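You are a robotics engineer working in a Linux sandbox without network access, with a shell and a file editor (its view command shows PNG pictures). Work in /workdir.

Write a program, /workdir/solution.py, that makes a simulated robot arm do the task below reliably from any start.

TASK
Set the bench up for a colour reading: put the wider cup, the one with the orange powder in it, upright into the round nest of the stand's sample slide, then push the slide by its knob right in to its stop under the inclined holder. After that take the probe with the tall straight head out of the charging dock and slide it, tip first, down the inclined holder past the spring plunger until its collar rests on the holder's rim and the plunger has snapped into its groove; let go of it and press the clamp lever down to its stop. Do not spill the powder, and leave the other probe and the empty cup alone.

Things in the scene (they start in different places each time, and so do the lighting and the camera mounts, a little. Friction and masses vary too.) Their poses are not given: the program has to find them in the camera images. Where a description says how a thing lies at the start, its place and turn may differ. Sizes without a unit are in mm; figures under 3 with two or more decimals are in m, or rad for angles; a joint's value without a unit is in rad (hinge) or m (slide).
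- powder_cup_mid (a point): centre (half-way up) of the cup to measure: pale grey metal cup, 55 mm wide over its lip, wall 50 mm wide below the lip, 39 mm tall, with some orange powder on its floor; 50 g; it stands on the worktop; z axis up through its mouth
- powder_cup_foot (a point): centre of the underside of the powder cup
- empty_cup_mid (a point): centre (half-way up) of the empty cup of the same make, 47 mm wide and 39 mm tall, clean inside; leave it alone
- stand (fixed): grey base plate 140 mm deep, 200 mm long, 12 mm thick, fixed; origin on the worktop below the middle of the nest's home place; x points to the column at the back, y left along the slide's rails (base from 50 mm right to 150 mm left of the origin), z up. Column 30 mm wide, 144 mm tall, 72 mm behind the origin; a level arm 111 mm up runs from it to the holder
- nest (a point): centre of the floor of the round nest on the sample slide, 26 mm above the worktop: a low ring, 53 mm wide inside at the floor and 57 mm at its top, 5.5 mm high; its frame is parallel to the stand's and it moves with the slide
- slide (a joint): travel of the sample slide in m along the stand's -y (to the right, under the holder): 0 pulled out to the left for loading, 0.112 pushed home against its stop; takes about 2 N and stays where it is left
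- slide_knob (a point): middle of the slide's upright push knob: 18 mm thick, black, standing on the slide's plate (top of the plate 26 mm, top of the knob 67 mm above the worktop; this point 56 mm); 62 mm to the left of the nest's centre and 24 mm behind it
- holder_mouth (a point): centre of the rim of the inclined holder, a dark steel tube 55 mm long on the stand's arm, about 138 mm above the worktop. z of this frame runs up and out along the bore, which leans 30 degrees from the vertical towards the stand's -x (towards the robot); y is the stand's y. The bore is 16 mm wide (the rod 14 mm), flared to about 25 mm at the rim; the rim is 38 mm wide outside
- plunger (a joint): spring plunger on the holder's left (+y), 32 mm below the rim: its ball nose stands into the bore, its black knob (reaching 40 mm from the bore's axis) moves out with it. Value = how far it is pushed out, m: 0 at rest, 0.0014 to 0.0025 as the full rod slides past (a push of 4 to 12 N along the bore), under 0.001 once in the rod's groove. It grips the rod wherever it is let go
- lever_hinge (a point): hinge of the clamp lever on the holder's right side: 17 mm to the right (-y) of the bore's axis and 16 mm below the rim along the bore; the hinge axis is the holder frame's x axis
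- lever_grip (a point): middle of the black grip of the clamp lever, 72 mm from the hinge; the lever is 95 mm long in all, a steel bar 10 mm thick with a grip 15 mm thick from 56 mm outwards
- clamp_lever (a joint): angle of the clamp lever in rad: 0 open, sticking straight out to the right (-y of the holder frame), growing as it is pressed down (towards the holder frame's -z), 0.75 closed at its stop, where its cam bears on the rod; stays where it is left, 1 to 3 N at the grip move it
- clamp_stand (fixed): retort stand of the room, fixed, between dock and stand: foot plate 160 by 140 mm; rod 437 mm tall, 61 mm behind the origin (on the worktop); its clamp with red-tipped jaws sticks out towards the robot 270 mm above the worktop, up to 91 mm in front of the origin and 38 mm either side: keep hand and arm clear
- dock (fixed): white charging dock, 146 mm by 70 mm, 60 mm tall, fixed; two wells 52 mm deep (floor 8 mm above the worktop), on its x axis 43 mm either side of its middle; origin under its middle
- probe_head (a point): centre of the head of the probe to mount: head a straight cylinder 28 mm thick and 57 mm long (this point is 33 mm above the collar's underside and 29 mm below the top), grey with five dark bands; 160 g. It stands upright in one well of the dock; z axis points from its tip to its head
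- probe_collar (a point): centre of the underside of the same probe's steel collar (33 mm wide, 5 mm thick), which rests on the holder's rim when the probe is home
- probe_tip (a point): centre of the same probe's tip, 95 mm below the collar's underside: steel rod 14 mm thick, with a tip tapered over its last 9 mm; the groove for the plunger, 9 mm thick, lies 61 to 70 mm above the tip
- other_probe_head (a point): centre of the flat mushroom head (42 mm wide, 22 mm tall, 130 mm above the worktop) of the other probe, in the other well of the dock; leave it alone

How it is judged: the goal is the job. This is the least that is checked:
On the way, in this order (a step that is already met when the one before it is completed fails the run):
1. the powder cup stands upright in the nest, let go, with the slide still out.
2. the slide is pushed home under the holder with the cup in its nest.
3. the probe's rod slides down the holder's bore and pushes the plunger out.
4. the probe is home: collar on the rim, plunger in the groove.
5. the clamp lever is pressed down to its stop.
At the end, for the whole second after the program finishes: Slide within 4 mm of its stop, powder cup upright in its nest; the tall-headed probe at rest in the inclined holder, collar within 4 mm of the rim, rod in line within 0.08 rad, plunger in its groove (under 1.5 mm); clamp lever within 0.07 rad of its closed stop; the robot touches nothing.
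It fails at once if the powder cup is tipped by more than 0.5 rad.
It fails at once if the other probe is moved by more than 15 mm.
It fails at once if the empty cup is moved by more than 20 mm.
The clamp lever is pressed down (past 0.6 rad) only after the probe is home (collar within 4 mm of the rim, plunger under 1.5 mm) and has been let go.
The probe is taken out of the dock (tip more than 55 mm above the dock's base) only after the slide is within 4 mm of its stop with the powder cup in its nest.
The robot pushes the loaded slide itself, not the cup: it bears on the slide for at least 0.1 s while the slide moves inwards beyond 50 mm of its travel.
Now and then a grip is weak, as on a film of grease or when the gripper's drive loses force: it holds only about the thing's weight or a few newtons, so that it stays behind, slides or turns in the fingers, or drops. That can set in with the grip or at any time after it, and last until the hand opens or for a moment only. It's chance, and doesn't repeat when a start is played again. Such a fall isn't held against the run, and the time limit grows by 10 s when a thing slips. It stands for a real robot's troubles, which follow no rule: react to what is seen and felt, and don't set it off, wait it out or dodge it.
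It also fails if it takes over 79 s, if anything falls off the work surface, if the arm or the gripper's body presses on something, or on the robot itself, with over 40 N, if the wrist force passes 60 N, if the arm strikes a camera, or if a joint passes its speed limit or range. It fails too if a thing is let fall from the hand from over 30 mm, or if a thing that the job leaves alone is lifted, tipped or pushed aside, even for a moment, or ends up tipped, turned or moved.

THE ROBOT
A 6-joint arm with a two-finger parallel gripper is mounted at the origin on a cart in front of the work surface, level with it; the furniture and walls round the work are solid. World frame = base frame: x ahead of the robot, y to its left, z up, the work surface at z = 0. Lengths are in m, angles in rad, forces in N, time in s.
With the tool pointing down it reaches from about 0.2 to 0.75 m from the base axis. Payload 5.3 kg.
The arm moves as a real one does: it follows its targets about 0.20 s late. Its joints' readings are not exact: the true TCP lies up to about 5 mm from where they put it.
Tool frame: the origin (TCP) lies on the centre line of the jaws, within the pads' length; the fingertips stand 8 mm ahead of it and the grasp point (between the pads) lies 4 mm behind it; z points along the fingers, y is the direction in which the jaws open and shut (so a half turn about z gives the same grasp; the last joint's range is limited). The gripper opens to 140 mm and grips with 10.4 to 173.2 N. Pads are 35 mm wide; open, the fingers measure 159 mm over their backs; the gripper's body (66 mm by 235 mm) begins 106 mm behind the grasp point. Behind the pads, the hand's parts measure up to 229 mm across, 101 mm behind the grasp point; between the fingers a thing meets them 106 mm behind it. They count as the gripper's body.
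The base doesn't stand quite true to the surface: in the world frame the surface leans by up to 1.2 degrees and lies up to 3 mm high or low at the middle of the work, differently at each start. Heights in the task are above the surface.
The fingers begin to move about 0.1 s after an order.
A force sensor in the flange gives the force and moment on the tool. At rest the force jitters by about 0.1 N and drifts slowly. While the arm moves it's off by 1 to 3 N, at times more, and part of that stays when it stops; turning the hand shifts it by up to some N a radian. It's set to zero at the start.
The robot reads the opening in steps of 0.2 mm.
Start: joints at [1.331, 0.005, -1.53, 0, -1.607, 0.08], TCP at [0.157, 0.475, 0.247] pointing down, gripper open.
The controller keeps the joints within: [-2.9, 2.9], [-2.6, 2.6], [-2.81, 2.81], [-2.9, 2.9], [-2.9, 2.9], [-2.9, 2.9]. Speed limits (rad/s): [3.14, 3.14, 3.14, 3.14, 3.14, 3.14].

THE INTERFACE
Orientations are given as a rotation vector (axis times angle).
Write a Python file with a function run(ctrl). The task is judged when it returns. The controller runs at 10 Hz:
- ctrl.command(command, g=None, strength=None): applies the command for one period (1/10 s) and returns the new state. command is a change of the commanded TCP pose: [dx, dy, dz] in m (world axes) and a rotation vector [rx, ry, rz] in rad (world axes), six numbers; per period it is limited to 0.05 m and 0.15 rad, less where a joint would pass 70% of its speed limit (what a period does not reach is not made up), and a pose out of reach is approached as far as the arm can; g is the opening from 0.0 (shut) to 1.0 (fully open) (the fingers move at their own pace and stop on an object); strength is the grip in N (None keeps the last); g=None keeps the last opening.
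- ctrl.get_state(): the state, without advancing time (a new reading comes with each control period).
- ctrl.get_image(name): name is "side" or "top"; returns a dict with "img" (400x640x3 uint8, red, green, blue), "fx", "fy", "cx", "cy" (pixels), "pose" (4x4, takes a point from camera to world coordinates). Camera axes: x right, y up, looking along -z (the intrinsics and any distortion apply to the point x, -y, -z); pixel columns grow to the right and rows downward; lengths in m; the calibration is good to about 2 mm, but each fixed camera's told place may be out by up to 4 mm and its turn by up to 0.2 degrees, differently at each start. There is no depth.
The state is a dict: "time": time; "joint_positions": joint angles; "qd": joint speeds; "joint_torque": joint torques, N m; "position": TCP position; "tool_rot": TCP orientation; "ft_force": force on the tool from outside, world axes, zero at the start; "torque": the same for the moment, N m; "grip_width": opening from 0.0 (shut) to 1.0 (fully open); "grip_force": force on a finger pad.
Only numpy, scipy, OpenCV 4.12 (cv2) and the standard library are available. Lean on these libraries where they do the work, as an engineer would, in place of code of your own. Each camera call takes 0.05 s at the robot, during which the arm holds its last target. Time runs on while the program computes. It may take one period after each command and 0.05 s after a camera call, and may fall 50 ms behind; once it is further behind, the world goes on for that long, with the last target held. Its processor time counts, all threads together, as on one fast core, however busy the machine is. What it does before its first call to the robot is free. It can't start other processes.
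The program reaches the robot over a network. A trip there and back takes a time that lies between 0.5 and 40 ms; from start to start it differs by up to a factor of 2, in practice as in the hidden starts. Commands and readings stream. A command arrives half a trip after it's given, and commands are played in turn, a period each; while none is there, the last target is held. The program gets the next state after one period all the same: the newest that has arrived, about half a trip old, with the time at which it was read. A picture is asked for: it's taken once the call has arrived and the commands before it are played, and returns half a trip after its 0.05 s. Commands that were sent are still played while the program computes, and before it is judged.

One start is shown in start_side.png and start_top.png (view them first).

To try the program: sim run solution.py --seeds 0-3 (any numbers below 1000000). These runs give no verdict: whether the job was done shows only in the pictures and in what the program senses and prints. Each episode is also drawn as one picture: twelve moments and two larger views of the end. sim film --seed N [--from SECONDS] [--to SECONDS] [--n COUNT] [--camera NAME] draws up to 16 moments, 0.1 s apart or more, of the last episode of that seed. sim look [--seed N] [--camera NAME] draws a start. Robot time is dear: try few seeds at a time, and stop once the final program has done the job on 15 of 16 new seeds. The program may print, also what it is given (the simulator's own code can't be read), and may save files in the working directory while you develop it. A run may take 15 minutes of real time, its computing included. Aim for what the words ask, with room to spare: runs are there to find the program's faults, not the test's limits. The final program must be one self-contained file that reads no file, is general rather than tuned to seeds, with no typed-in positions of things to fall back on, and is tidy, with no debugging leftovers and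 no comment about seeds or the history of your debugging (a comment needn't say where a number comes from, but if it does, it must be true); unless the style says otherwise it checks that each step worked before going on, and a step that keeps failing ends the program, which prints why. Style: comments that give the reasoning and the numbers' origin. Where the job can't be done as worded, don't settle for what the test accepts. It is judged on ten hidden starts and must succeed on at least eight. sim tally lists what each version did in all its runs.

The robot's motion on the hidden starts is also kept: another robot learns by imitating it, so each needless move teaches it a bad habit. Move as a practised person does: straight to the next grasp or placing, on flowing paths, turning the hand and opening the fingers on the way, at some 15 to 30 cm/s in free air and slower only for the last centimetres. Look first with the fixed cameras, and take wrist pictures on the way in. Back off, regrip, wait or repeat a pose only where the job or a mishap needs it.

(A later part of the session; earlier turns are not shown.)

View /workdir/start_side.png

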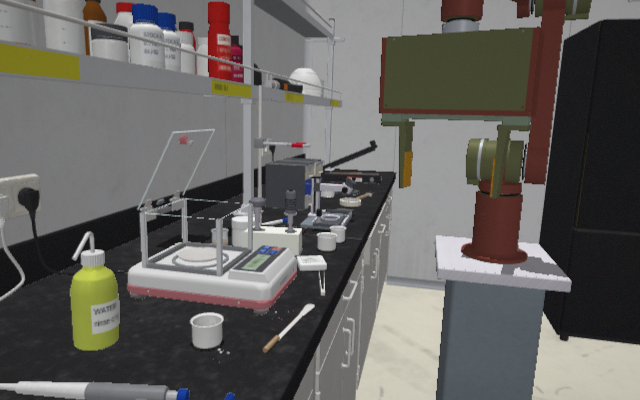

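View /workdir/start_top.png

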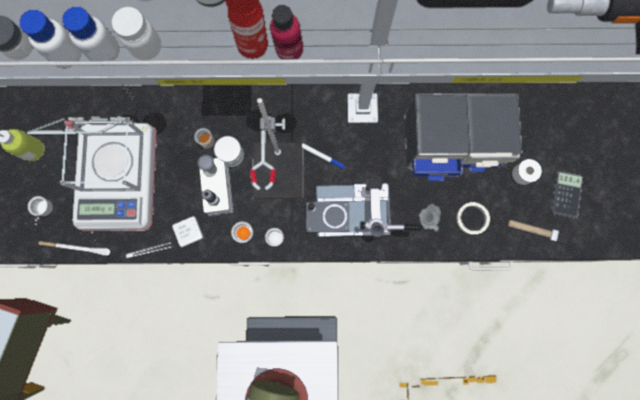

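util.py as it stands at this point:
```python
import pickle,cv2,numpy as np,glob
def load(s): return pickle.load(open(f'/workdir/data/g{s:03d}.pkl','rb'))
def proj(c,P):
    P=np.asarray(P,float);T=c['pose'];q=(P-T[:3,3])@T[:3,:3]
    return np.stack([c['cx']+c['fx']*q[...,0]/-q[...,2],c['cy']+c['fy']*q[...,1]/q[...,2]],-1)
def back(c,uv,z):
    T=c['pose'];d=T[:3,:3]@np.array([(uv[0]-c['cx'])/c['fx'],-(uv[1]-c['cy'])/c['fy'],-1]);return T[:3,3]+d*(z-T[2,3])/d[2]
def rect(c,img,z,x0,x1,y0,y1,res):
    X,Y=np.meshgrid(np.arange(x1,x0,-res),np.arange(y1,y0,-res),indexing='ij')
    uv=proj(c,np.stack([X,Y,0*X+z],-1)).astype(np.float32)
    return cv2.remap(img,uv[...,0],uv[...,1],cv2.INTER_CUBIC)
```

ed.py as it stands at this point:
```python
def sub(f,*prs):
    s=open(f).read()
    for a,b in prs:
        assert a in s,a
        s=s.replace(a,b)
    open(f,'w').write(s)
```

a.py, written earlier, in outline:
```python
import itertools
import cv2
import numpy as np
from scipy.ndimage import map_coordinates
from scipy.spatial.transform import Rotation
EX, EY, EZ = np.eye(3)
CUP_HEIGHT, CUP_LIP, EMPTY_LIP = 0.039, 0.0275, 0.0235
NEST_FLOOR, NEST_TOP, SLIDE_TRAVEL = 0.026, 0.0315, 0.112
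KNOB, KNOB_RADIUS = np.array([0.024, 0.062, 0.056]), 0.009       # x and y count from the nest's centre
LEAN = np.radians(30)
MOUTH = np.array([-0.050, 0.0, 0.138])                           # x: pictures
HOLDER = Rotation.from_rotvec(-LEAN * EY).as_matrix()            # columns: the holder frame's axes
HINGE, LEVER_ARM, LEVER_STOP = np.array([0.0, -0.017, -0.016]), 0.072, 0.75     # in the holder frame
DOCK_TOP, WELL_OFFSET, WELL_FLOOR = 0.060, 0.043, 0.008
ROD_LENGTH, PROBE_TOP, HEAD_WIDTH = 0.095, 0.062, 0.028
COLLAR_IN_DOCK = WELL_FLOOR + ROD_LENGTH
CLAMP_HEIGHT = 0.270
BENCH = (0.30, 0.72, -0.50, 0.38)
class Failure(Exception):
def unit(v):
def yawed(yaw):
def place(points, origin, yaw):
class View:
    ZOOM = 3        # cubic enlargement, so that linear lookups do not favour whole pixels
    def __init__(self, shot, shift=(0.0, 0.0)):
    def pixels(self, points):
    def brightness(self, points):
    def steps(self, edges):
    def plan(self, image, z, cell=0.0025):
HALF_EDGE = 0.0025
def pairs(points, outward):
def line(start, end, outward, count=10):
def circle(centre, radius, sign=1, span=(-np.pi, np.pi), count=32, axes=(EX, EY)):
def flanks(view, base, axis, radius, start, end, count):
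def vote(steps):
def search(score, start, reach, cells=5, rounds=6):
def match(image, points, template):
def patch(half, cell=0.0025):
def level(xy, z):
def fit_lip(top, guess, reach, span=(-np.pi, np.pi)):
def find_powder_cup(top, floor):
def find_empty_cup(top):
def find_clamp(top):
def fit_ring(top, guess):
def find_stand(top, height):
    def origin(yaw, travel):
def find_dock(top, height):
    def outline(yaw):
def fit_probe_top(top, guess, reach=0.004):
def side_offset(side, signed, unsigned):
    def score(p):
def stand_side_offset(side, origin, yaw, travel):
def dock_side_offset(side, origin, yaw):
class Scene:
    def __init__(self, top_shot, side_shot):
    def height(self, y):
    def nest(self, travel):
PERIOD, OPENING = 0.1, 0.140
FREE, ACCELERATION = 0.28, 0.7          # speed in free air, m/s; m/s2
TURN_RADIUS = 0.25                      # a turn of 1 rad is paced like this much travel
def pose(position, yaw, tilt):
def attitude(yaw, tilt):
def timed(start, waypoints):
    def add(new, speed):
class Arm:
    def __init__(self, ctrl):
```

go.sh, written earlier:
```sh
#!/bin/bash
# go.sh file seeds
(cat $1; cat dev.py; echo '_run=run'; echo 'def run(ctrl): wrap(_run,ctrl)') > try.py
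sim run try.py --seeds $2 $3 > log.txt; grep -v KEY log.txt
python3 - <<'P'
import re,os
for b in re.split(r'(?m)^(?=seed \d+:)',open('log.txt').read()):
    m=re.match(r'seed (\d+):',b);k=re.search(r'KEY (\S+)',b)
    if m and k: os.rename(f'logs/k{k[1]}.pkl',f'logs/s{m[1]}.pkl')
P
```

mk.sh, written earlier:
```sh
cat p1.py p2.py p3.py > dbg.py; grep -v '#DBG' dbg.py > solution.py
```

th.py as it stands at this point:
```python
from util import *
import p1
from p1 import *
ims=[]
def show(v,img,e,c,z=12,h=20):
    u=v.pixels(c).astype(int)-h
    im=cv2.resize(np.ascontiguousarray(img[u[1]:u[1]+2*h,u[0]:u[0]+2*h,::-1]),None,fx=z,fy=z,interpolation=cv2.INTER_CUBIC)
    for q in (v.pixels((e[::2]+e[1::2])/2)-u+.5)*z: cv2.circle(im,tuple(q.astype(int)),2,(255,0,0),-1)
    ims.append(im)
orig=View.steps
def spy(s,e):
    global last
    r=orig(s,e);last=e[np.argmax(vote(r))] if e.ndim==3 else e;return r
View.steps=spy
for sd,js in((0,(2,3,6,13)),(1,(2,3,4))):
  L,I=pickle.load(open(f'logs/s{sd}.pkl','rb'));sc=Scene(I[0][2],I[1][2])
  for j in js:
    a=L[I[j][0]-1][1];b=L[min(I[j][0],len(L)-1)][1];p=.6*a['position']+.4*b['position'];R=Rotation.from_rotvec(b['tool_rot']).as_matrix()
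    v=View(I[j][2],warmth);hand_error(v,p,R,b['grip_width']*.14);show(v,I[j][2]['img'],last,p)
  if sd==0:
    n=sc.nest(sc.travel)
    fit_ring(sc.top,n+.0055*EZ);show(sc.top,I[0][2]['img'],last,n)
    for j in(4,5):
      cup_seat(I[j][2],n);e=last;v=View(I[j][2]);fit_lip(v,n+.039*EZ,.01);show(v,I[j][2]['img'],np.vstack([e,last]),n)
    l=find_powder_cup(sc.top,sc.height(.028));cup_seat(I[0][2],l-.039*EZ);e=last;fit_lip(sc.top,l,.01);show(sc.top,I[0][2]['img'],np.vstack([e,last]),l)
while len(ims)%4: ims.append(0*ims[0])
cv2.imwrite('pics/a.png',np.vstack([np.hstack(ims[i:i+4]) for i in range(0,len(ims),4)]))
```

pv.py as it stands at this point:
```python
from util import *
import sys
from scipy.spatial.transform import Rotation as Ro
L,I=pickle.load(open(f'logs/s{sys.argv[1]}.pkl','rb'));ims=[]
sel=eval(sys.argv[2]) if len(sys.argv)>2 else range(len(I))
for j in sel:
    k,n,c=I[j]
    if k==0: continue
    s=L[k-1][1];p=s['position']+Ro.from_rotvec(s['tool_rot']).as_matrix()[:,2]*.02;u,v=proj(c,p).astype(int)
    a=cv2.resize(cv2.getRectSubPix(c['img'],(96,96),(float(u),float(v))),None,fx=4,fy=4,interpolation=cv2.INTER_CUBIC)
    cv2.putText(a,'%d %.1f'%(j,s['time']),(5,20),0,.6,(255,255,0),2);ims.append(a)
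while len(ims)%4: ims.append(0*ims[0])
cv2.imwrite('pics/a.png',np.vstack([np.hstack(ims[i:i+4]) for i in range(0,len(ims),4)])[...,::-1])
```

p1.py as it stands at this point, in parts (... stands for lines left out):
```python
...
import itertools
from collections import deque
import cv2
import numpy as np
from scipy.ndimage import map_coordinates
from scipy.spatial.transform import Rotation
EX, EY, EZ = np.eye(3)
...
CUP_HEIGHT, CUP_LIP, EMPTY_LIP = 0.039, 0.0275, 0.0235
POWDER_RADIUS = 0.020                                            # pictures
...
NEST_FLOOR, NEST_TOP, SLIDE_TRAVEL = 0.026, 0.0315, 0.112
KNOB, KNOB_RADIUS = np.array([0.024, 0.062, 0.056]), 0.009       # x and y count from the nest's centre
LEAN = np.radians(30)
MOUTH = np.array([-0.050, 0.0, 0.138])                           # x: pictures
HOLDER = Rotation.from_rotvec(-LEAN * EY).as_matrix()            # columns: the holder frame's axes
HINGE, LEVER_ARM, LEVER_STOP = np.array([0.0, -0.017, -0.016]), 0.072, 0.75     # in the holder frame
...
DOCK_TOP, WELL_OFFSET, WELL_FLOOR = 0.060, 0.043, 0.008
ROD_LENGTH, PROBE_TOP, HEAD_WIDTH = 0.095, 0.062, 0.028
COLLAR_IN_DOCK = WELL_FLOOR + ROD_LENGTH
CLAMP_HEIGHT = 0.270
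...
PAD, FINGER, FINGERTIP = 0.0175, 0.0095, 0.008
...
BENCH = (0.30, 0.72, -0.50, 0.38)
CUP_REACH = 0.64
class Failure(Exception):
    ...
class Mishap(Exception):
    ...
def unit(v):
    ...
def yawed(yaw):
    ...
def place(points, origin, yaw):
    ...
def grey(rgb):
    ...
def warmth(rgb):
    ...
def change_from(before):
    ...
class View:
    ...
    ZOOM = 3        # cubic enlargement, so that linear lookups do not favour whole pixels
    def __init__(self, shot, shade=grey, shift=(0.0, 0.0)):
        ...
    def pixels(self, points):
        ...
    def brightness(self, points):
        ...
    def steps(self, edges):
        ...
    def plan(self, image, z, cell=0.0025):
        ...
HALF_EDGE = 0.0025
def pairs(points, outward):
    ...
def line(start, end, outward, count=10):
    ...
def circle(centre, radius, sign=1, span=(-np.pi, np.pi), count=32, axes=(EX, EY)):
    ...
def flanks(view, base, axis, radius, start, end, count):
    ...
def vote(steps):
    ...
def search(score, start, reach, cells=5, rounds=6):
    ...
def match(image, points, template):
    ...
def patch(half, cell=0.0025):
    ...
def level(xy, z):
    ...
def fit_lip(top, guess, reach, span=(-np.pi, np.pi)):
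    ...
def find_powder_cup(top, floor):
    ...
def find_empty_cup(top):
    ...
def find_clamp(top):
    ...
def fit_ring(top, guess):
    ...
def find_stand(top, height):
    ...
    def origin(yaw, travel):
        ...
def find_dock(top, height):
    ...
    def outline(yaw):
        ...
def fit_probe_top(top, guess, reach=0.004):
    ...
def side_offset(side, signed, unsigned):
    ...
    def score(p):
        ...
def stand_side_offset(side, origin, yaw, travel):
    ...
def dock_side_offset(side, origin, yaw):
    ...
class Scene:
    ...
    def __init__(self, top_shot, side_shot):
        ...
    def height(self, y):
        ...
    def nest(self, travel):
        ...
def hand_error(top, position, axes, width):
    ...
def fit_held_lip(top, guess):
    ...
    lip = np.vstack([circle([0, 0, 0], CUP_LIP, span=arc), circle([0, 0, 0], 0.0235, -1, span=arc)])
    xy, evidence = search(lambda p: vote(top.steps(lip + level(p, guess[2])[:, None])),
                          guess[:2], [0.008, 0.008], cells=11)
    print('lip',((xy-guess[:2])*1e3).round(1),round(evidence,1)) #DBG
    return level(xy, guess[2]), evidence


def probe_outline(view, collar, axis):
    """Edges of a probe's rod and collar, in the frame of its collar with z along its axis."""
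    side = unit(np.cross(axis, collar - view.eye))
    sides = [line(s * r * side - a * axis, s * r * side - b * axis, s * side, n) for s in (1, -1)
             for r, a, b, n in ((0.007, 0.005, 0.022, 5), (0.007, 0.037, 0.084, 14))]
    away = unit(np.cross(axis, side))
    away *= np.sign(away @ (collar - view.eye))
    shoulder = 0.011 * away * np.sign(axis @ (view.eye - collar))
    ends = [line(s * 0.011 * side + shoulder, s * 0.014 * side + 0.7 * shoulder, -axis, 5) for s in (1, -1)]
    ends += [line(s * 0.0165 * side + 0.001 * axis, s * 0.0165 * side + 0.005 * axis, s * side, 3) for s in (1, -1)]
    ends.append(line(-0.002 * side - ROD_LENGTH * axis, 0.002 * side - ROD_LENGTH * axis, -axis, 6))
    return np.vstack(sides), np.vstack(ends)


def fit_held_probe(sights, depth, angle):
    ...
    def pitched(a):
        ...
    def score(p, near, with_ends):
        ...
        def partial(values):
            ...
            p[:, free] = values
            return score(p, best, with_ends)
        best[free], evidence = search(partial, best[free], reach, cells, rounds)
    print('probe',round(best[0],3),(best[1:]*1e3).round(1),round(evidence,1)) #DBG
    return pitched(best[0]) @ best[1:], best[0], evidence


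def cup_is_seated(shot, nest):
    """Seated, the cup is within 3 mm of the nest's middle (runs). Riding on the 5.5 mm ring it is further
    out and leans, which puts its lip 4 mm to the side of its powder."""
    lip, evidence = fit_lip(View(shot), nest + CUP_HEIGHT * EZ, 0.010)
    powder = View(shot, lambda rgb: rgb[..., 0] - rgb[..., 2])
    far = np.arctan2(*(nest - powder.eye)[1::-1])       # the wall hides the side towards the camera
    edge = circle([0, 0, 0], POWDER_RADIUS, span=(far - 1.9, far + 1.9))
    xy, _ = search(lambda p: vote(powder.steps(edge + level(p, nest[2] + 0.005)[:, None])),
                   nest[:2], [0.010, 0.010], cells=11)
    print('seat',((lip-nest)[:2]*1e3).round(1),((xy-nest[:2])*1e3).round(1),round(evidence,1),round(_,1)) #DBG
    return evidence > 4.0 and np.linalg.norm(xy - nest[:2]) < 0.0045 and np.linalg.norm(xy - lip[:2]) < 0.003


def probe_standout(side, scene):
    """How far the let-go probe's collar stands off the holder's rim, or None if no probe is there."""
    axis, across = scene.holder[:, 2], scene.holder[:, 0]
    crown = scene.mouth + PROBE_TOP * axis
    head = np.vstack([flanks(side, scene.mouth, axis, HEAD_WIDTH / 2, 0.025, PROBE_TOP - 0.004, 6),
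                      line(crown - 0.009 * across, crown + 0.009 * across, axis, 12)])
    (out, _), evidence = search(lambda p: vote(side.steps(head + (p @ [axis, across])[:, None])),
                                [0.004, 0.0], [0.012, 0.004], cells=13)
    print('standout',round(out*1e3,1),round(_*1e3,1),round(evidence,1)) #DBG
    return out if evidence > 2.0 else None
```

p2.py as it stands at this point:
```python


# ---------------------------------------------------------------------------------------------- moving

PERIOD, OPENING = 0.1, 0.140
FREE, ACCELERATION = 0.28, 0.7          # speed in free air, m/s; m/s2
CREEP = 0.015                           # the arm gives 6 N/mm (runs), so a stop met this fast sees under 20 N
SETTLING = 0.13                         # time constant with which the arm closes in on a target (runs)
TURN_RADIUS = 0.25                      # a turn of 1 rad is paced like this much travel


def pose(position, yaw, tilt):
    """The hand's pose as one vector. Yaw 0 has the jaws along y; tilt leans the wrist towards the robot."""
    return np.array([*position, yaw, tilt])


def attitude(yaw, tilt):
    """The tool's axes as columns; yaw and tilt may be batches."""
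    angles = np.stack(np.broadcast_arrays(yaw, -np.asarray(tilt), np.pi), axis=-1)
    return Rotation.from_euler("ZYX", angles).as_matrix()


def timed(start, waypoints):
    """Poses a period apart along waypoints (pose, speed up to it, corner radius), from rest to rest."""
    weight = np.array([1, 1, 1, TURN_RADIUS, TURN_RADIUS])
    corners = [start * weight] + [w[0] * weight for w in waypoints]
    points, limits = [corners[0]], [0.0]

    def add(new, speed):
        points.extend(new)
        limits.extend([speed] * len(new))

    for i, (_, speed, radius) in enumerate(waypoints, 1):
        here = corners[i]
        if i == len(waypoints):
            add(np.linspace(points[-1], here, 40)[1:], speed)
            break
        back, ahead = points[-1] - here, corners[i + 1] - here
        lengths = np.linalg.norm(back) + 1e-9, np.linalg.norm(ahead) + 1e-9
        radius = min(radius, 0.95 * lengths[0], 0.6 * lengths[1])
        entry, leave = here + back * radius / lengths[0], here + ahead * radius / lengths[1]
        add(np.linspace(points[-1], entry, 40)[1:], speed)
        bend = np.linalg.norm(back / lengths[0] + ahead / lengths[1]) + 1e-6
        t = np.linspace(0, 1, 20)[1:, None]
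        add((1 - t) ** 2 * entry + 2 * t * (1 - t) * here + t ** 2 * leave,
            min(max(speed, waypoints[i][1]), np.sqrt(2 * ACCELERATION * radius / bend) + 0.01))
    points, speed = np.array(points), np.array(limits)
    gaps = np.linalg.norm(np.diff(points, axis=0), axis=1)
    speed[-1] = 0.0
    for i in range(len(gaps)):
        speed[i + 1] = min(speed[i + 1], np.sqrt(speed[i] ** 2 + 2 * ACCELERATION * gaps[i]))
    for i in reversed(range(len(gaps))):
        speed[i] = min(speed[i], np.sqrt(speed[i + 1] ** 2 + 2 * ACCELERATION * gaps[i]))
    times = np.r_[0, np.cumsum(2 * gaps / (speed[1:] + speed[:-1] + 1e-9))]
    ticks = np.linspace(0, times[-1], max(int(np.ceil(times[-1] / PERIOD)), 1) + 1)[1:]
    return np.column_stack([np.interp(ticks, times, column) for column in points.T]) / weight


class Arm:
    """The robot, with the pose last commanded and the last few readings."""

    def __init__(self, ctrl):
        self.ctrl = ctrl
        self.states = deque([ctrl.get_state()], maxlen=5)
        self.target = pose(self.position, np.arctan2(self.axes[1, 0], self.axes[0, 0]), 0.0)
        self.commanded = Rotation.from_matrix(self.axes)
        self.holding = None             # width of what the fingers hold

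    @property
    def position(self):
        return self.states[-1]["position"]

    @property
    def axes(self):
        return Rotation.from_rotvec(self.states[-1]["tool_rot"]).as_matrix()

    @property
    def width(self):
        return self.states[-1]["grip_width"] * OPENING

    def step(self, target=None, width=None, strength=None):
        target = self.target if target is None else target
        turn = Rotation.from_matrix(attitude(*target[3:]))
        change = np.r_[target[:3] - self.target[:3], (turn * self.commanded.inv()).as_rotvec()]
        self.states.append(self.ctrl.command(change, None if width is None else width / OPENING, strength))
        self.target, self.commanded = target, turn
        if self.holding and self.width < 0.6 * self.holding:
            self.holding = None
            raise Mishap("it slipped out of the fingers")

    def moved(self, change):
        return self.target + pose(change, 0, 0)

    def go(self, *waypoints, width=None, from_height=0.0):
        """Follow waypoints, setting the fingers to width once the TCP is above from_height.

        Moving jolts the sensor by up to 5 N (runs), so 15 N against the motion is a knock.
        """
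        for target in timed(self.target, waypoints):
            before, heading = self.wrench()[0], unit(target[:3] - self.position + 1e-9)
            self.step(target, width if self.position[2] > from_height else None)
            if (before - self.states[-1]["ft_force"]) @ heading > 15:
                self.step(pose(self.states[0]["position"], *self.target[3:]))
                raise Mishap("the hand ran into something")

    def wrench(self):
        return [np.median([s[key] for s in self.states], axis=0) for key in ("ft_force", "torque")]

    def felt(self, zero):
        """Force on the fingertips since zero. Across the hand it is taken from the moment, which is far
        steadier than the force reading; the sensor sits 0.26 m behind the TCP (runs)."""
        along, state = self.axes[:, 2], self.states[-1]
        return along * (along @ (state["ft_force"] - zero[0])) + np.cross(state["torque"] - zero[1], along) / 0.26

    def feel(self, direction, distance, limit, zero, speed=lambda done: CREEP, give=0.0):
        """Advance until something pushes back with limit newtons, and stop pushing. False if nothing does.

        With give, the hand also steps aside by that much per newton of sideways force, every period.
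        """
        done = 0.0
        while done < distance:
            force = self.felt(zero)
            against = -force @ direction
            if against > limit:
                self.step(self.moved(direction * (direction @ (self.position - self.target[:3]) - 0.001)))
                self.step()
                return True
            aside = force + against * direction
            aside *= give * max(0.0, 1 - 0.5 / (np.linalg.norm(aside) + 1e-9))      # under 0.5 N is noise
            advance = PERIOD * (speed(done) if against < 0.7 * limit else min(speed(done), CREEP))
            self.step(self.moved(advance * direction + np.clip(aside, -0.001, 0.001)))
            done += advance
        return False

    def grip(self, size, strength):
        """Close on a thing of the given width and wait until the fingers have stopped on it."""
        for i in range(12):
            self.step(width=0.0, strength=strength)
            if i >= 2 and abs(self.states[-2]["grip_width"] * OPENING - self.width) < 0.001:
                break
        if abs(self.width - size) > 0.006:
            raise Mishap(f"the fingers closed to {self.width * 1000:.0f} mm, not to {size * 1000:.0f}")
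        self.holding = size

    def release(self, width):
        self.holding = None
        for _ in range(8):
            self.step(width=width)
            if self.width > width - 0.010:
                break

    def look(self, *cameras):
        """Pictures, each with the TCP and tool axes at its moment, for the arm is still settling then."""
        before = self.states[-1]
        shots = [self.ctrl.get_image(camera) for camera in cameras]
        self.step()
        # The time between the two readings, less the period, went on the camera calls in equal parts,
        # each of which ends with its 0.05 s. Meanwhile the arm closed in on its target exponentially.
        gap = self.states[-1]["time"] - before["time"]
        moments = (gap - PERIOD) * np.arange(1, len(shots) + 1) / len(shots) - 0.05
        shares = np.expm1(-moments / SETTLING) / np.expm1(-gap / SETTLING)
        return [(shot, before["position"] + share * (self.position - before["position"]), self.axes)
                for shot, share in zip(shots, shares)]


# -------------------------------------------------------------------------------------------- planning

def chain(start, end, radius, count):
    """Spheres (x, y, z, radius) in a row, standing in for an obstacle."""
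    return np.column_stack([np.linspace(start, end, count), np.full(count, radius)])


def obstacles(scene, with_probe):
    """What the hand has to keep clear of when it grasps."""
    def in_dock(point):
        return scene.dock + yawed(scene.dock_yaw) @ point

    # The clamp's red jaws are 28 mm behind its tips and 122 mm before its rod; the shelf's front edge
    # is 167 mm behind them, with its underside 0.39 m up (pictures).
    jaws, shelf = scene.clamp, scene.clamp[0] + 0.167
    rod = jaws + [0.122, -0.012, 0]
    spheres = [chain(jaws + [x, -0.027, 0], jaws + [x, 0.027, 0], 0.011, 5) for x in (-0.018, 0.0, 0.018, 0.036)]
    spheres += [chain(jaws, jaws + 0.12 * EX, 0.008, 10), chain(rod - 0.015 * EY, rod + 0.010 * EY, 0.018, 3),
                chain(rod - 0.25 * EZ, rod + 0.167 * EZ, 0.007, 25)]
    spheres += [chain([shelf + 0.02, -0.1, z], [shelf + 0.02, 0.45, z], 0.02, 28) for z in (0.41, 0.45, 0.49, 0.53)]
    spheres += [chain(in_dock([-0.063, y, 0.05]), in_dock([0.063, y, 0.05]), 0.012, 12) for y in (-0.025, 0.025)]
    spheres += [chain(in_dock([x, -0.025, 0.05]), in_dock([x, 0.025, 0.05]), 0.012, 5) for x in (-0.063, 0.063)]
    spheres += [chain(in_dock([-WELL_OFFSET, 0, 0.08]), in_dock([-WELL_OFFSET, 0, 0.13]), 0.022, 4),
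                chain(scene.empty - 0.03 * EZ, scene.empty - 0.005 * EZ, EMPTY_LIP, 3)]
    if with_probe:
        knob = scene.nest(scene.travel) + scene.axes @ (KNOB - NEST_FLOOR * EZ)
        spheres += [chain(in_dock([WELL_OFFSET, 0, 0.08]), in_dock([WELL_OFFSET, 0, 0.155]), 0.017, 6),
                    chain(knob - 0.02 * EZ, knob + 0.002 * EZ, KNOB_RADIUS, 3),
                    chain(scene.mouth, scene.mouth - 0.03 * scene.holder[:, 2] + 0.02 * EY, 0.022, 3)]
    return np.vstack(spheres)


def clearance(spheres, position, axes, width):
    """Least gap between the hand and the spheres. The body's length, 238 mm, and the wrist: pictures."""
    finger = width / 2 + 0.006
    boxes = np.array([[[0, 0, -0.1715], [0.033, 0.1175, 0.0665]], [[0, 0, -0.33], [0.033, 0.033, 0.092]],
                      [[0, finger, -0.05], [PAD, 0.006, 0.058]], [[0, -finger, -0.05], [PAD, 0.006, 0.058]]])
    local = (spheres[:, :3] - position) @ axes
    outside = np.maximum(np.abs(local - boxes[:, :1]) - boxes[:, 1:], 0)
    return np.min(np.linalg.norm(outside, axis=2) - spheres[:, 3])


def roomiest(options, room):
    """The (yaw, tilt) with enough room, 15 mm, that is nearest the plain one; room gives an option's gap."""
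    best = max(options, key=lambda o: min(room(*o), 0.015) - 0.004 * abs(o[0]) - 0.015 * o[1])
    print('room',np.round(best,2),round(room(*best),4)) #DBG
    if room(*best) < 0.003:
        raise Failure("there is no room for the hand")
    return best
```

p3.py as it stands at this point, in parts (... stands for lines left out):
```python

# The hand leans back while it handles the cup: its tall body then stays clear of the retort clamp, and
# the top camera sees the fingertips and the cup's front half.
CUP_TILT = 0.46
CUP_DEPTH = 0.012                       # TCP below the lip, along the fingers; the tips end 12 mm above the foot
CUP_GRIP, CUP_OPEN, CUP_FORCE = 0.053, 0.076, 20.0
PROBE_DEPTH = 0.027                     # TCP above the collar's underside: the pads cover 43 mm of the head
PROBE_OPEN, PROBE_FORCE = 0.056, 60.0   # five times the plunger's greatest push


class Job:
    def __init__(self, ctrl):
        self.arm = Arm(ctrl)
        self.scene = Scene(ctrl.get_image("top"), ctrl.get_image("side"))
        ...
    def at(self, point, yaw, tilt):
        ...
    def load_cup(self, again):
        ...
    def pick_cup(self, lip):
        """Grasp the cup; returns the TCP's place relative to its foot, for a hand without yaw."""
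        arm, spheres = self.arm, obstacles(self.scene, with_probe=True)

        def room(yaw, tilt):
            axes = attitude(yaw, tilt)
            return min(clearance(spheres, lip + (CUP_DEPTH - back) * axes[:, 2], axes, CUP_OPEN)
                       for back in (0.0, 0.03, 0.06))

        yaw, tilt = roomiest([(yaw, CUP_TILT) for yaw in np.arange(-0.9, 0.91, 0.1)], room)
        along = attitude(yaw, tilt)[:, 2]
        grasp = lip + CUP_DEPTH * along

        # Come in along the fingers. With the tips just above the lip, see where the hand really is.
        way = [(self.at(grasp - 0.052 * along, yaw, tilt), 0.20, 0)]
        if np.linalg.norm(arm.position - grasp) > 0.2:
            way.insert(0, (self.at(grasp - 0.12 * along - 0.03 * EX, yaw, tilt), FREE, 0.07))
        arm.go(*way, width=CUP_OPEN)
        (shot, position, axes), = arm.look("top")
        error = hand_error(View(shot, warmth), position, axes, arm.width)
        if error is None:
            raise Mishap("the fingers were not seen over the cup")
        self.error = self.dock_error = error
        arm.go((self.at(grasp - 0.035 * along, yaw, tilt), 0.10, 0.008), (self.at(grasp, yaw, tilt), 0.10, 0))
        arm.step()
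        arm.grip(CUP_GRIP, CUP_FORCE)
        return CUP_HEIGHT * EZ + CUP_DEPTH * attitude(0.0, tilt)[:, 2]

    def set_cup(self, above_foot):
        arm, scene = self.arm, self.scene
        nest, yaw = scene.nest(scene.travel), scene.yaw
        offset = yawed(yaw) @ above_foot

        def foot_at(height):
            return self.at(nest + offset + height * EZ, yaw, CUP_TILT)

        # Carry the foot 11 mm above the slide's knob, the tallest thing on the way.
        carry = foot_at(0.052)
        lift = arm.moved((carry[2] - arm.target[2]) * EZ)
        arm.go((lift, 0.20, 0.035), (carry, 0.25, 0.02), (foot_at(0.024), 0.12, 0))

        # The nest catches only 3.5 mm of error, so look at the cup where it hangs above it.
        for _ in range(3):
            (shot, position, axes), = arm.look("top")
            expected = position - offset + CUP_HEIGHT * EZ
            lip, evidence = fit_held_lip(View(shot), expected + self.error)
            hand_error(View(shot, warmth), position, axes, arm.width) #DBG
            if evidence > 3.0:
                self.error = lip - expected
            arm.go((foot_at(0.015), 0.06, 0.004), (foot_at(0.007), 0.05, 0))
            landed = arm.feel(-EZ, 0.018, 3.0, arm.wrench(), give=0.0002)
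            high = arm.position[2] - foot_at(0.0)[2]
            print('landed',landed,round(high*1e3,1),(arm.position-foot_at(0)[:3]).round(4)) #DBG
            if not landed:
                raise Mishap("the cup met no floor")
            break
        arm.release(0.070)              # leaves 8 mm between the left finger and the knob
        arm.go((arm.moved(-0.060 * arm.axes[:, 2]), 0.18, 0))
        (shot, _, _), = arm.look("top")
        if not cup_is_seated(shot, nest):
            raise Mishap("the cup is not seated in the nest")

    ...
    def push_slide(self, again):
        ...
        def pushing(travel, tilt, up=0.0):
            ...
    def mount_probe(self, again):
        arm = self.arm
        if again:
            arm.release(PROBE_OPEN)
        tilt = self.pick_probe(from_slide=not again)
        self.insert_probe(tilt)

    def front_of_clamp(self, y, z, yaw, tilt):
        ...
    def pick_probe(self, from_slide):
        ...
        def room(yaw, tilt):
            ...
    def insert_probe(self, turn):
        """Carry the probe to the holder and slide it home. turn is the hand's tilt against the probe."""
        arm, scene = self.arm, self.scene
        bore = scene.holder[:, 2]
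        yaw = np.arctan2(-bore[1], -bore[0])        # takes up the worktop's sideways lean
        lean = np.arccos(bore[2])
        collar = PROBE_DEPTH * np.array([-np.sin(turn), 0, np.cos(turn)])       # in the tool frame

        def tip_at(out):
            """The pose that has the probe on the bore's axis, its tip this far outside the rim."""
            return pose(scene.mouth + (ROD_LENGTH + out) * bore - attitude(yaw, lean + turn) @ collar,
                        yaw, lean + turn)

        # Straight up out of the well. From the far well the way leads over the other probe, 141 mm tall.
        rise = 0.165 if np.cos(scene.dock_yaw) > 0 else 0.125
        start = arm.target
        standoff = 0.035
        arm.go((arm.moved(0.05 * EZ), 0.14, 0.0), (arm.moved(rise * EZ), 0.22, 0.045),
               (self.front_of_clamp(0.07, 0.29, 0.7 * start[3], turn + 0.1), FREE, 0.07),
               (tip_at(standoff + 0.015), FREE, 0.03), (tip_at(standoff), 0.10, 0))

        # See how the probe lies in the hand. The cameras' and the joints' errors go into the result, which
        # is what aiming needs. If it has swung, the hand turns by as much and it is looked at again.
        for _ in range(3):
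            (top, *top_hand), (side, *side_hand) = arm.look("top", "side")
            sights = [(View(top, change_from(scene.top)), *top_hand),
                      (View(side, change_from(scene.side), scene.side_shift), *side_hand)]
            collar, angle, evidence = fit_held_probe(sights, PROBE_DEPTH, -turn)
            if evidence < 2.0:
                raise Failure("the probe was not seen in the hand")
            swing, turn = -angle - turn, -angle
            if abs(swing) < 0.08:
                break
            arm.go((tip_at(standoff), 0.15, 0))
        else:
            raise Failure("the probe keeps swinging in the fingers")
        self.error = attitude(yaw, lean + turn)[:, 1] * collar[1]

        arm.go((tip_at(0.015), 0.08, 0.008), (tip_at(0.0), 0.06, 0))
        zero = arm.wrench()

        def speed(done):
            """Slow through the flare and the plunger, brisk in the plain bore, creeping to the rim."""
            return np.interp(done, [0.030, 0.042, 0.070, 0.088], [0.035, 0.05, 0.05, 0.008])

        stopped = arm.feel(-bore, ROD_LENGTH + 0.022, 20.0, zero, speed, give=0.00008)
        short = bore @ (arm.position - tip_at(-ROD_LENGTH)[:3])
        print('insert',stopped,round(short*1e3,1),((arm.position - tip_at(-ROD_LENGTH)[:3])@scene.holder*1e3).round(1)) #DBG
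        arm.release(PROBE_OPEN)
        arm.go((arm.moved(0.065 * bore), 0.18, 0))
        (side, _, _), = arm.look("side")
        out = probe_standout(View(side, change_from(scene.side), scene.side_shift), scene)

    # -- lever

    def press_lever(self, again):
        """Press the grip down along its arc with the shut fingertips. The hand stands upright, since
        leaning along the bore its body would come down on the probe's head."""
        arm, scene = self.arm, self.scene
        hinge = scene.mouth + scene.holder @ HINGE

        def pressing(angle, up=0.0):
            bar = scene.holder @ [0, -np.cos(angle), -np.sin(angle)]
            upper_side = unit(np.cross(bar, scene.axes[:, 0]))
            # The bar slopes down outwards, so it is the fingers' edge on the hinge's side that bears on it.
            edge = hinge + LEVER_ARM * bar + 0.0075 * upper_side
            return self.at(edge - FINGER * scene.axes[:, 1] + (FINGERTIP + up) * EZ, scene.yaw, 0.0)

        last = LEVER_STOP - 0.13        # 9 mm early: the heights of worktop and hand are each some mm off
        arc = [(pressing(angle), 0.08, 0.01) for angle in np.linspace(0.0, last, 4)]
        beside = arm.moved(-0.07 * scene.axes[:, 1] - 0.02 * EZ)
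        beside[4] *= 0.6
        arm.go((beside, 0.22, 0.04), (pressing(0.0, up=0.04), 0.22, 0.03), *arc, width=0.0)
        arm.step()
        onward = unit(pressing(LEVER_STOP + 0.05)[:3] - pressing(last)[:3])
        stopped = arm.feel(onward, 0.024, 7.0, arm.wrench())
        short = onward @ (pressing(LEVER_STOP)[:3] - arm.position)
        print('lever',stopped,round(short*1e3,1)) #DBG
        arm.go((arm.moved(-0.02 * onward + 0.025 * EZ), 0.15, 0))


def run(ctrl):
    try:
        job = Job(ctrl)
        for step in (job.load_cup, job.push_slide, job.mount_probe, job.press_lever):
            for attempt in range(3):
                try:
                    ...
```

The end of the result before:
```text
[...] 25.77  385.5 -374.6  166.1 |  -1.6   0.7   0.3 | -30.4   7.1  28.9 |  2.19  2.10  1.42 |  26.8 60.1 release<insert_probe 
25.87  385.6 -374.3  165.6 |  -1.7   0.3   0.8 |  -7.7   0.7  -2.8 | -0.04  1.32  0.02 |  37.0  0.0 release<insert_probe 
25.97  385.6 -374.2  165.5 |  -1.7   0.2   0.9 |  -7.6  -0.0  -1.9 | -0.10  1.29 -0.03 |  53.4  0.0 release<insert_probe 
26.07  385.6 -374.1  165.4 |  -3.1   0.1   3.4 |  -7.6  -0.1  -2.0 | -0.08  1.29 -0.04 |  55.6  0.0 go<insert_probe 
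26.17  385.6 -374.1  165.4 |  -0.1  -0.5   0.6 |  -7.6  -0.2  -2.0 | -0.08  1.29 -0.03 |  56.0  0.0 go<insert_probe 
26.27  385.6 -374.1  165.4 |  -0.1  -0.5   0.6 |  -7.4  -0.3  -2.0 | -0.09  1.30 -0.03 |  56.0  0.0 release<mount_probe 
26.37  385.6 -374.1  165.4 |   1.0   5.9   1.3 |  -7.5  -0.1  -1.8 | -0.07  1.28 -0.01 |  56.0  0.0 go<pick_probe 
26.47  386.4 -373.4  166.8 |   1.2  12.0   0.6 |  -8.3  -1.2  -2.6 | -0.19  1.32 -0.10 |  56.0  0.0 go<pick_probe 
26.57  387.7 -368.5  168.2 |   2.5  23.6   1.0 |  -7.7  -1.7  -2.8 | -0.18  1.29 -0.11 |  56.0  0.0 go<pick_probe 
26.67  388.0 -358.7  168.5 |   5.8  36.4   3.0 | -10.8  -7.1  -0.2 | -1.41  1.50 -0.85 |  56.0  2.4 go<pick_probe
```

```bash
cd /workdir; cat > th2.py <<'E'
from util import *
from p1 import *
import sys
ims=[]
for sd in sys.argv[1:]:
  L,I=pickle.load(open(f'logs/s{sd}.pkl','rb'));sc=Scene(I[0][2],I[1][2])
  for j in range(2,len(I)-1):
    if not(I[j][1]=='top' and I[j+1][1]=='side' and I[j][0]==I[j+1][0] and I[j][0]<len(L)): continue
    a=L[I[j][0]-1][1];b=L[I[j][0]][1]
    V=[View(I[j][2],change_from(sc.top)),View(I[j+1][2],change_from(sc.side),sc.side_shift)]
    S=[(v,(1-w)*a['position']+w*b['position'],Rotation.from_rotvec([a['tool_rot'],b['tool_rot']]).mean([1-w,w]).as_matrix()) for v,w in zip(V,(.3,.72))]
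    c,an,e=fit_held_probe(S,.027,0)
    for v,p,R in S:
        ax=-R@[np.sin(an),0,np.cos(an)];C=p+R@c
        u=v.pixels(C-.02*ax).astype(int)-32
        im=cv2.resize(v.rgb[u[1]:u[1]+64,u[0]:u[0]+64,::-1].astype(np.uint8),None,fx=6,fy=6,interpolation=cv2.INTER_CUBIC)
        e=np.vstack(probe_outline(v,C,ax))+C
        for q in (v.pixels((e[::2]+e[1::2])/2)-u+.5)*6: cv2.circle(im,tuple(q.astype(int)),1,(0,0,255),-1)
        ims.append(im)
while len(ims)%4: ims.append(0*ims[0])
cv2.imwrite('pics/a.png',np.vstack([np.hstack(ims[i:i+4]) for i in range(0,len(ims),4)]))
E
python3 th2.py 1
```

View /workdir/pics/a.png

```text
probe -0.178 [-1.7 -1.5 30.7] 3.7
probe -0.083 [-3.1 -1.3 31.1] 5.0
probe -0.071 [-4.7 -2.1 29.2] 4.9
```

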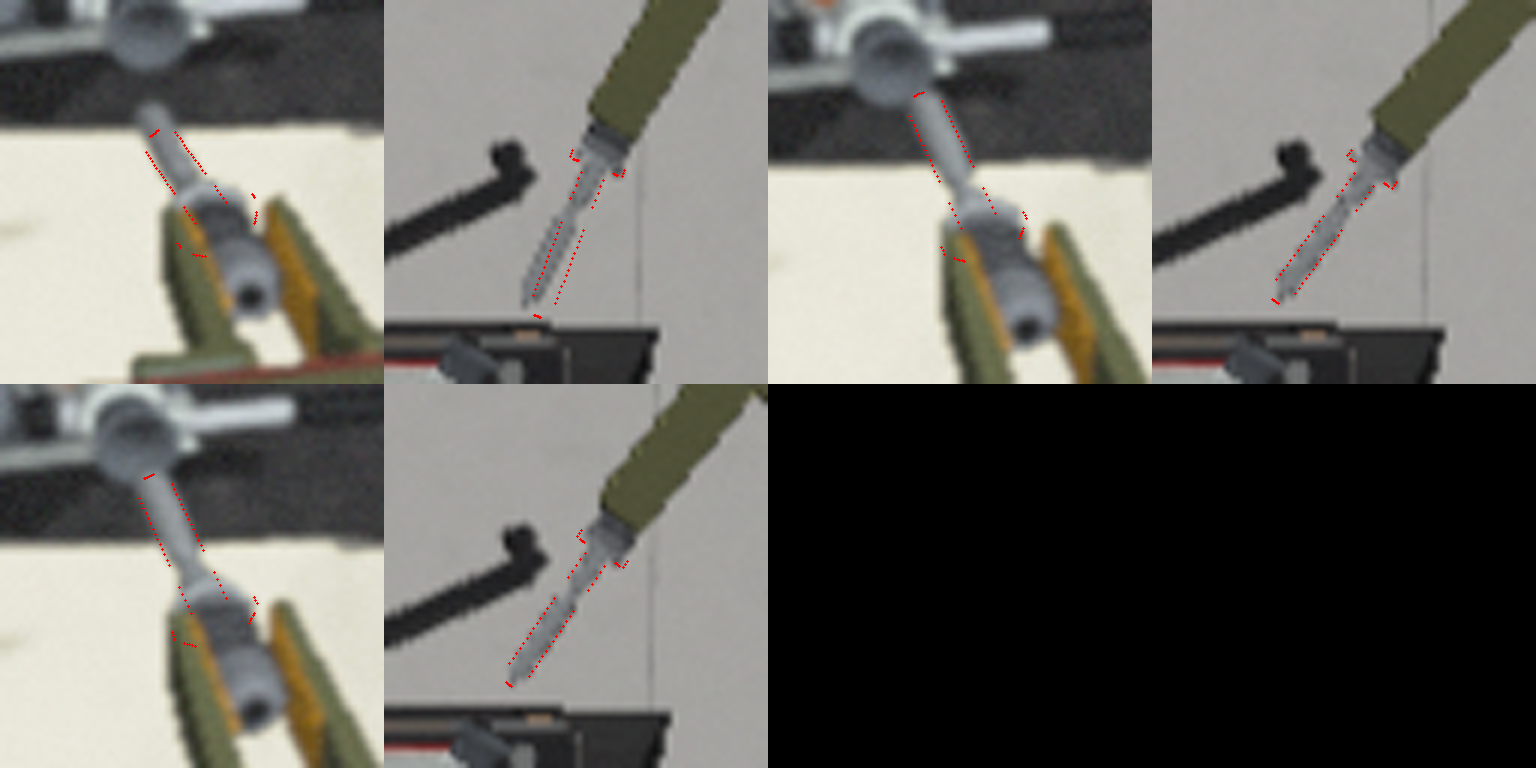

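```bash
cd /workdir; python3 - <<'E'
from ed import sub
s=open('p1.py').read()
a=s.index('def probe_outline');b=s.index('def cup_is_seated')
s=s[:a]+'''def probe_outline(view, collar, axis, from_side):
    """Edges of a probe's rod, leaving out the groove, relative to its collar. From above, the collar
    hides the rod's upper end; from the side, its underside and the tip also show."""
    side = unit(np.cross(axis, collar - view.eye))
    stretches = [(0.037, 0.084, 14)] + [(0.005, 0.022, 6)] * from_side
    edges = [line(s * 0.007 * side - a * axis, s * 0.007 * side - b * axis, s * side, count)
             for s in (1, -1) for a, b, count in stretches]
    if from_side:
        edges += [line(s * 0.011 * side, s * 0.015 * side, -axis, 5) for s in (1, -1)]
        edges.append(line(-0.002 * side - ROD_LENGTH * axis, 0.002 * side - ROD_LENGTH * axis, -axis, 5))
    return np.vstack(edges)


def fit_held_probe(top, side, angle, depth):
    """The probe in the hand: its collar in the tool frame, its turn about the jaws' axis, and the evidence.

    top and side are (view, TCP, tool axes); angle and depth are what is expected of the turn and of the
    collar's distance from the TCP. The pads keep the probe in their plane, but a weak grip lets it swing
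    and slide there.
    """
    def pitched(a):
        return Rotation.from_rotvec(np.multiply.outer(a, EY)).as_matrix()

    def score(p, sights):
        """Rows of p: the turn, then the collar's place across the pads, between them and along the probe."""
        total = 0.0
        for sight in sights:
            view, position, axes = sight
            frame = axes @ pitched(best[0])
            model = probe_outline(view, position + frame @ best[1:], -frame[:, 2], sight is side) @ frame
            total += vote(view.steps(position + (model + p[:, None, 1:]) @ np.swapaxes(axes @ pitched(p[:, 0]), 1, 2)))
        return total / len(sights)

    # The side camera looks along the jaws' axis and finds the swing and the slide; the top one adds the
    # rest. The last stage turns the model about the rod's middle, which leaves the other figures alone.
    swing, across, between, along = np.eye(4)
    pivot = swing - (depth + 0.05) * across
    best = np.array([angle, 0.0, 0.0, depth])
    for sights, moves, reach, cells, rounds in (([side], [swing, across], [0.65, 0.014], 33, 2),
                                                ([side], [along], [0.035], 47, 2),
                                                ([top], [between], [0.012], 17, 2),
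                                                ([top, side], [pivot, across, between, along],
                                                 [0.06, 0.003, 0.002, 0.003], 4, 6)):
        amounts, evidence = search(lambda q: score(best + q @ moves, sights), np.zeros(len(moves)), reach, cells, rounds)
        best = best + amounts @ moves
    print('probe',round(best[0],3),(best[1:]*1e3).round(1),round(evidence,1)) #DBG
    return pitched(best[0]) @ best[1:], best[0], evidence


'''+s[b:]
open('p1.py','w').write(s)
sub('p1.py',('def probe_standout(side, scene):','def probe_standout(side, scene, guess):'),('[0.004, 0.0], [0.012, 0.004], cells=13','[guess, 0.0], [0.018, 0.004], cells=19'))
sub('th2.py',('fit_held_probe(S,.027,0)','fit_held_probe(*S,0,.027)'),('np.vstack(probe_outline(v,C,ax))','probe_outline(v,C,ax,v is V[1])'))

s=open('p2.py').read()
a=s.index('    def go(');b=s.index('    def wrench')
s=s[:a]+'''    def go(self, *waypoints, width=None, from_height=0.0, unless=lambda: False):
        """Follow waypoints, setting the fingers to width once the TCP is above from_height. Breaks off,
        returning False, if unless() comes true.

        The force reading wanders by up to 1 N a period and is jolted by up to 5 N (runs), so 15 N against
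        the motion, counted from a zero that follows the wandering, is a knock.
        """
        for target in timed(self.target, waypoints):
            if unless():
                return False
            heading = unit(target[:3] - self.position + 1e-9)
            self.step(target, width if self.position[2] > from_height else None)
            force = self.states[-1]["ft_force"] - self.free_force
            self.free_force = self.free_force + np.clip(force, -1.0, 1.0)
            if -force @ heading > 15:
                self.step(pose(self.position - 0.003 * heading, *self.target[3:]))
                raise Mishap("the hand ran into something")
        return True

'''+s[b:]
open('p2.py','w').write(s)
sub('p2.py',('''        self.holding = None             # width of what the fingers hold
''','''        self.free_force = np.zeros(3)   # what the sensor reads when nothing is touched
        self.holding = None             # width of what the fingers hold
        self.strength = 0.0
'''),('''    def step(self''','''    def grip_is_weak(self):
        return self.states[-1]["grip_force"] < 0.7 * self.strength

    def step(self'''),('self.holding = size\n','self.holding, self.strength = size, strength\n'),
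('speed=lambda done: CREEP, give=0.0','speed=lambda done: CREEP, give=0.0'),
('''            advance = PERIOD * (speed(done) if against < 0.7 * limit else min(speed(done), CREEP))''','''            advance = PERIOD * speed(done)'''),
('''        return [(shot, before["position"] + share * (self.position - before["position"]), self.axes)
                for shot, share in zip(shots, shares)]''','''        turns = Rotation.from_rotvec([before["tool_rot"], self.states[-1]["tool_rot"]])
        return [(shot, (1 - share) * before["position"] + share * self.position,
                 turns.mean([1 - share, share]).as_matrix()) for shot, share in zip(shots, shares)]'''),
('moments = (gap - PERIOD) * np.arange(1, len(shots) + 1) / len(shots) - 0.05','moments = np.maximum((gap - PERIOD) * np.arange(1, len(shots) + 1) / len(shots) - 0.05, 0.0)'),
('CREEP = 0.015                           # the arm gives 6 N/mm (runs), so a stop met this fast sees under 20 N',
 'CREEP = 0.012                           # the arm gives 6 N/mm sideways and stops 0.25 s late (runs): 18 N'))

s=open('p3.py').read()
a=s.index('        # Carry the foot');b=s.index('        arm.release(0.070)')
s=s[:a]+'''        # Carry the foot 11 mm above the slide's knob, the tallest thing on the way.
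        carry = foot_at(0.052)
        lift = arm.moved((carry[2] - arm.target[2]) * EZ)
        self.lift_off((lift, 0.20, 0.035), (carry, 0.25, 0.02), (foot_at(0.024), 0.12, 0), free_at=0.035)

        # The nest catches only 3.5 mm of error, so look at the cup where it hangs above it.
        (shot, position, _), = arm.look("top")
        expected = position - offset + CUP_HEIGHT * EZ
        lip, evidence = fit_held_lip(View(shot), expected + self.error)
        if evidence > 3.0:
            self.error = lip - expected
        arm.go((foot_at(0.015), 0.06, 0.004), (foot_at(0.006), 0.05, 0))
        landed = arm.feel(-EZ, 0.018, 2.5, arm.wrench(), give=0.0001)
        print('landed',landed,(arm.position-foot_at(0)[:3]).round(4)) #DBG
        if not landed:
            raise Mishap("the cup met no floor")
'''+s[b:]
a=s.index('        # Straight up out');b=s.index('    # -- lever')
s=s[:a]+'''        # Straight up out of the well. From the far well the way leads over the other probe, 141 mm tall.
        rise = 0.165 if np.cos(scene.dock_yaw) > 0 else 0.125
        standoff = 0.035
        self.lift_off((arm.moved(0.05 * EZ), 0.15, 0.005), (arm.moved(rise * EZ), 0.22, 0.045),
                      (self.front_of_clamp(0.07, 0.29, 0.7 * arm.target[3], turn + 0.1), FREE, 0.07),
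                      (tip_at(standoff + 0.015), FREE, 0.03), (tip_at(standoff), 0.10, 0), free_at=0.055)

        for _ in range(4):
            # See how the probe lies in the hand. The cameras' and the joints' errors go into the result,
            # which is what aiming needs. If it has swung, the hand turns by as much and looks again.
            (top, *top_hand), (side, *side_hand) = arm.look("top", "side")
            collar, angle, evidence = fit_held_probe(
                (View(top, change_from(scene.top)), *top_hand),
                (View(side, change_from(scene.side), scene.side_shift), *side_hand), -turn, np.linalg.norm(collar))
            if evidence < 2.0:
                raise Failure("the probe was not seen in the hand")
            swing, turn = -angle - turn, -angle
            if abs(swing) < 0.12:
                arm.go((tip_at(0.016), 0.08, 0.008), (tip_at(0.0), 0.06, 0))
                self.push_home(ROD_LENGTH, give=0.00008)
                short = bore @ (arm.position - tip_at(-ROD_LENGTH)[:3])
                print('insert',((arm.position - tip_at(-ROD_LENGTH)[:3])@scene.holder*1e3).round(1)) #DBG
                if short < 0.055:       # past the plunger, which holds it from here on
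                    break
                arm.go((tip_at(standoff), 0.10, 0))
            else:
                arm.go((tip_at(standoff), 0.15, 0))
        else:
            raise Failure("the probe could not be brought into the bore")

        # The pads centre the probe, so its place between them is the hand's error here.
        self.error = np.r_[0.5 * self.error[0], 0, 0] + attitude(yaw, 0.0)[:, 1] * collar[1]
        arm.release(PROBE_OPEN)
        return short

    def push_home(self, distance, give):
        """Push along the bore until the collar, about this far off, meets the rim.

        Along the bore the arm gives 14 N/mm (runs), hence the crawl at the end. 15 N is more than the
        plunger takes. The extra 20 mm let slipping fingers slide down to the collar and push on that.
        """
        def speed(done):
            return np.interp(distance - done, [-0.012, -0.006, 0.004, 0.010, 0.025, 0.055, 0.065],
                             [0.010, 0.007, 0.007, 0.015, 0.05, 0.05, 0.035])

        self.arm.feel(-self.scene.holder[:, 2], distance + 0.020, 15.0, self.arm.wrench(), speed, give)

    def confirm_probe(self, short):
        """Draw back and see that the probe is home; press on its top if a weak grip has left it short."""
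        arm, scene = self.arm, self.scene
        bore = scene.holder[:, 2]
        back = 0.068
        for _ in range(3):
            arm.go((arm.moved(back * bore), 0.18, 0))
            (side, _, _), = arm.look("side")
            out = probe_standout(View(side, change_from(scene.side), scene.side_shift), scene, max(short, 0) + 0.008)
            if out is None:
                raise Failure("the probe is not in the holder")
            if out < 0.003:
                return
            print(f"The probe stands {out * 1000:.0f} mm out; pressing it in.")
            above = self.at(scene.mouth + (PROBE_TOP + FINGERTIP + out + 0.008) * bore, scene.yaw, LEAN)
            arm.go((pose(above[:3] + 0.015 * bore, *above[3:]), 0.06, 0), width=0.0)
            arm.go((above, 0.06, 0))
            self.push_home(out + 0.008, give=0.0)
            short, back = 0.0, 0.030
        raise Failure("the probe does not go home")

'''+s[b:]
open('p3.py','w').write(s)
sub('p3.py',('''        self.insert_probe(tilt)
''','''        self.confirm_probe(self.insert_probe(tilt))
'''),('''    # -- cup
''','''    def lift_off(self, *waypoints, free_at):
        """Carry a thing away. If the grip gives way before it is free_at up, set it back and start afresh."""
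        arm = self.arm
        start = arm.target
        if not arm.go(*waypoints, unless=lambda: arm.grip_is_weak() and arm.target[2] < start[2] + free_at):
            if arm.target[2] > start[2] + 0.002:
                arm.go((start + pose(0.002 * EZ, 0, 0), 0.05, 0))
            raise Mishap("the grip was weak")

    # -- cup
'''),('PROBE_OPEN, PROBE_FORCE = 0.056, 60.0   # five times the plunger\'s greatest push','PROBE_OPEN, PROBE_FORCE = 0.056, 40.0'),
('0.024, 7.0, arm.wrench())','0.024, 5.0, arm.wrench())'),
("(self.at(grasp - 0.035 * along, yaw, tilt), 0.10, 0.008)","(self.at(grasp - 0.038 * along, yaw, tilt), 0.10, 0.008)"))
E
OMP_NUM_THREADS=1 python3 th2.py 1; sh mk.sh; ./go.sh dbg.py 0-3 --film
```

```text
probe -0.076 [-4.4 -4.5 28.9] 6.3
probe -0.08 [-3.7 -0.1 30.4] 6.0
probe -0.073 [-4.6 -1.9 29.3] 5.9
seed 0: ran (30.87 s, 0.24 s of it while the program computed)
  peaks (forces smoothed over 0.04 s; joint_speed as a share of its limit): {'wrist_N': 28.34, 'joint_speed': 0.3}
  printed:
    room [-0.    0.46] 0.0148
    hand [3.4 1.6] 7.4
    lip [-0.7 -1.8] 6.5
    landed True [ 0.0017 -0.0005 -0.001 ]
    seat [ 3.3 -0.5] [ 1.9 -0.2] 5.6 11.0
    slide True 1.4
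    room [0. 0.] 0.0237
    probe -0.001 [-0.1  0.7 28.1] 6.3
    insert [-1.8  1.5  1. ]
    standout -9.2 -1.9 4.4
    lever True 3.5
seed 1: ran (30.11 s, 0.24 s of it while the program computed)
  peaks (forces smoothed over 0.04 s; joint_speed as a share of its limit): {'wrist_N': 22.74, 'joint_speed': 0.36}
  printed:
    room [0.1  0.46] 0.0165
    hand [-1.5  4.7] 7.0
    lip [0.2 0.1] 6.4
    landed True [ 0.0013 -0.0004  0.001 ]
    seat [ 0.7 -2.5] [ 0.  -2.3] 6.3 10.8
    slide True 1.1
    room [0. 0.] 0.0184
    probe -0.004 [-4.8 -3.1 27.2] 6.0
    insert [-1.9  0.6  0.4]
    standout 2.2 0.2 6.2
    lever True 1.8
seed 2: stopped at 16.17 s: the arm or the gripper's body pressed on something with over 40 N (gripper body/arm wrist3 on balance_c0) (16.17 s, 0.42 s of it while the program computed)
  peaks (forces smoothed over 0.04 s; joint_speed as a share of its limit): {'wrist_N': 41.44, 'joint_speed': 0.26}
  printed:
    room [-0.    0.46] 0.0219
    hand [2.  5.2] 5.4
    lip [-0.5 -4.3] 5.8
    landed True [ 0.0019 -0.0005 -0.0007]
    seat [ 3.6 -1.7] [ 2.1 -0.2] 4.7 10.4
    slide True 1.2
    room [0. 0.] 0.0477
seed 3: ran (27.17 s, 0.57 s of it while the program computed)
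  peaks (forces smoothed over 0.04 s; joint_speed as a share of its limit): {'wrist_N': 19.28, 'joint_speed': 0.59}
  printed:
    room [0.5  0.46] 0.0103
    hand [ 1.8 -3.4] 6.6
    lip [-8.  -0.1] 3.4
    landed True [ 0.0009 -0.0004  0.0048]
    seat [ 3.5 -2.3] [-0.3 -0.3] 5.3 10.1
    load_cup: the cup is not seated in the nest
    room [-0.9   0.46] 0.0101
    hand [ 0.4 -0.7] 7.3
    lip [-2.1 -2.3] 6.1
    landed True [ 0.0019 -0.0005  0.0005]
    seat [ 3.  -2.9] [ 0.  -1.8] 6.3 10.1
    load_cup: the cup is not seated in the nest
    room [-0.9   0.46] 0.0106
    hand [-0.1 -0.5] 7.5
    lip [-1.8 -2.5] 6.1
    landed True [ 0.0018 -0.0005  0.0004]
    seat [ 3.  -2.9] [ 0.2 -1.6] 6.3 10.2
    load_cup: the cup is not seated in the nest
    Stopped: load_cup went wrong three times.
seed 0 drawn, picture: /workdir/pics/film_33_0.png
seed 1 drawn, picture: /workdir/pics/film_33_1.png
seed 2 drawn, picture: /workdir/pics/film_33_2.png
seed 3 drawn, picture: /workdir/pics/film_33_3.png
4 run
```

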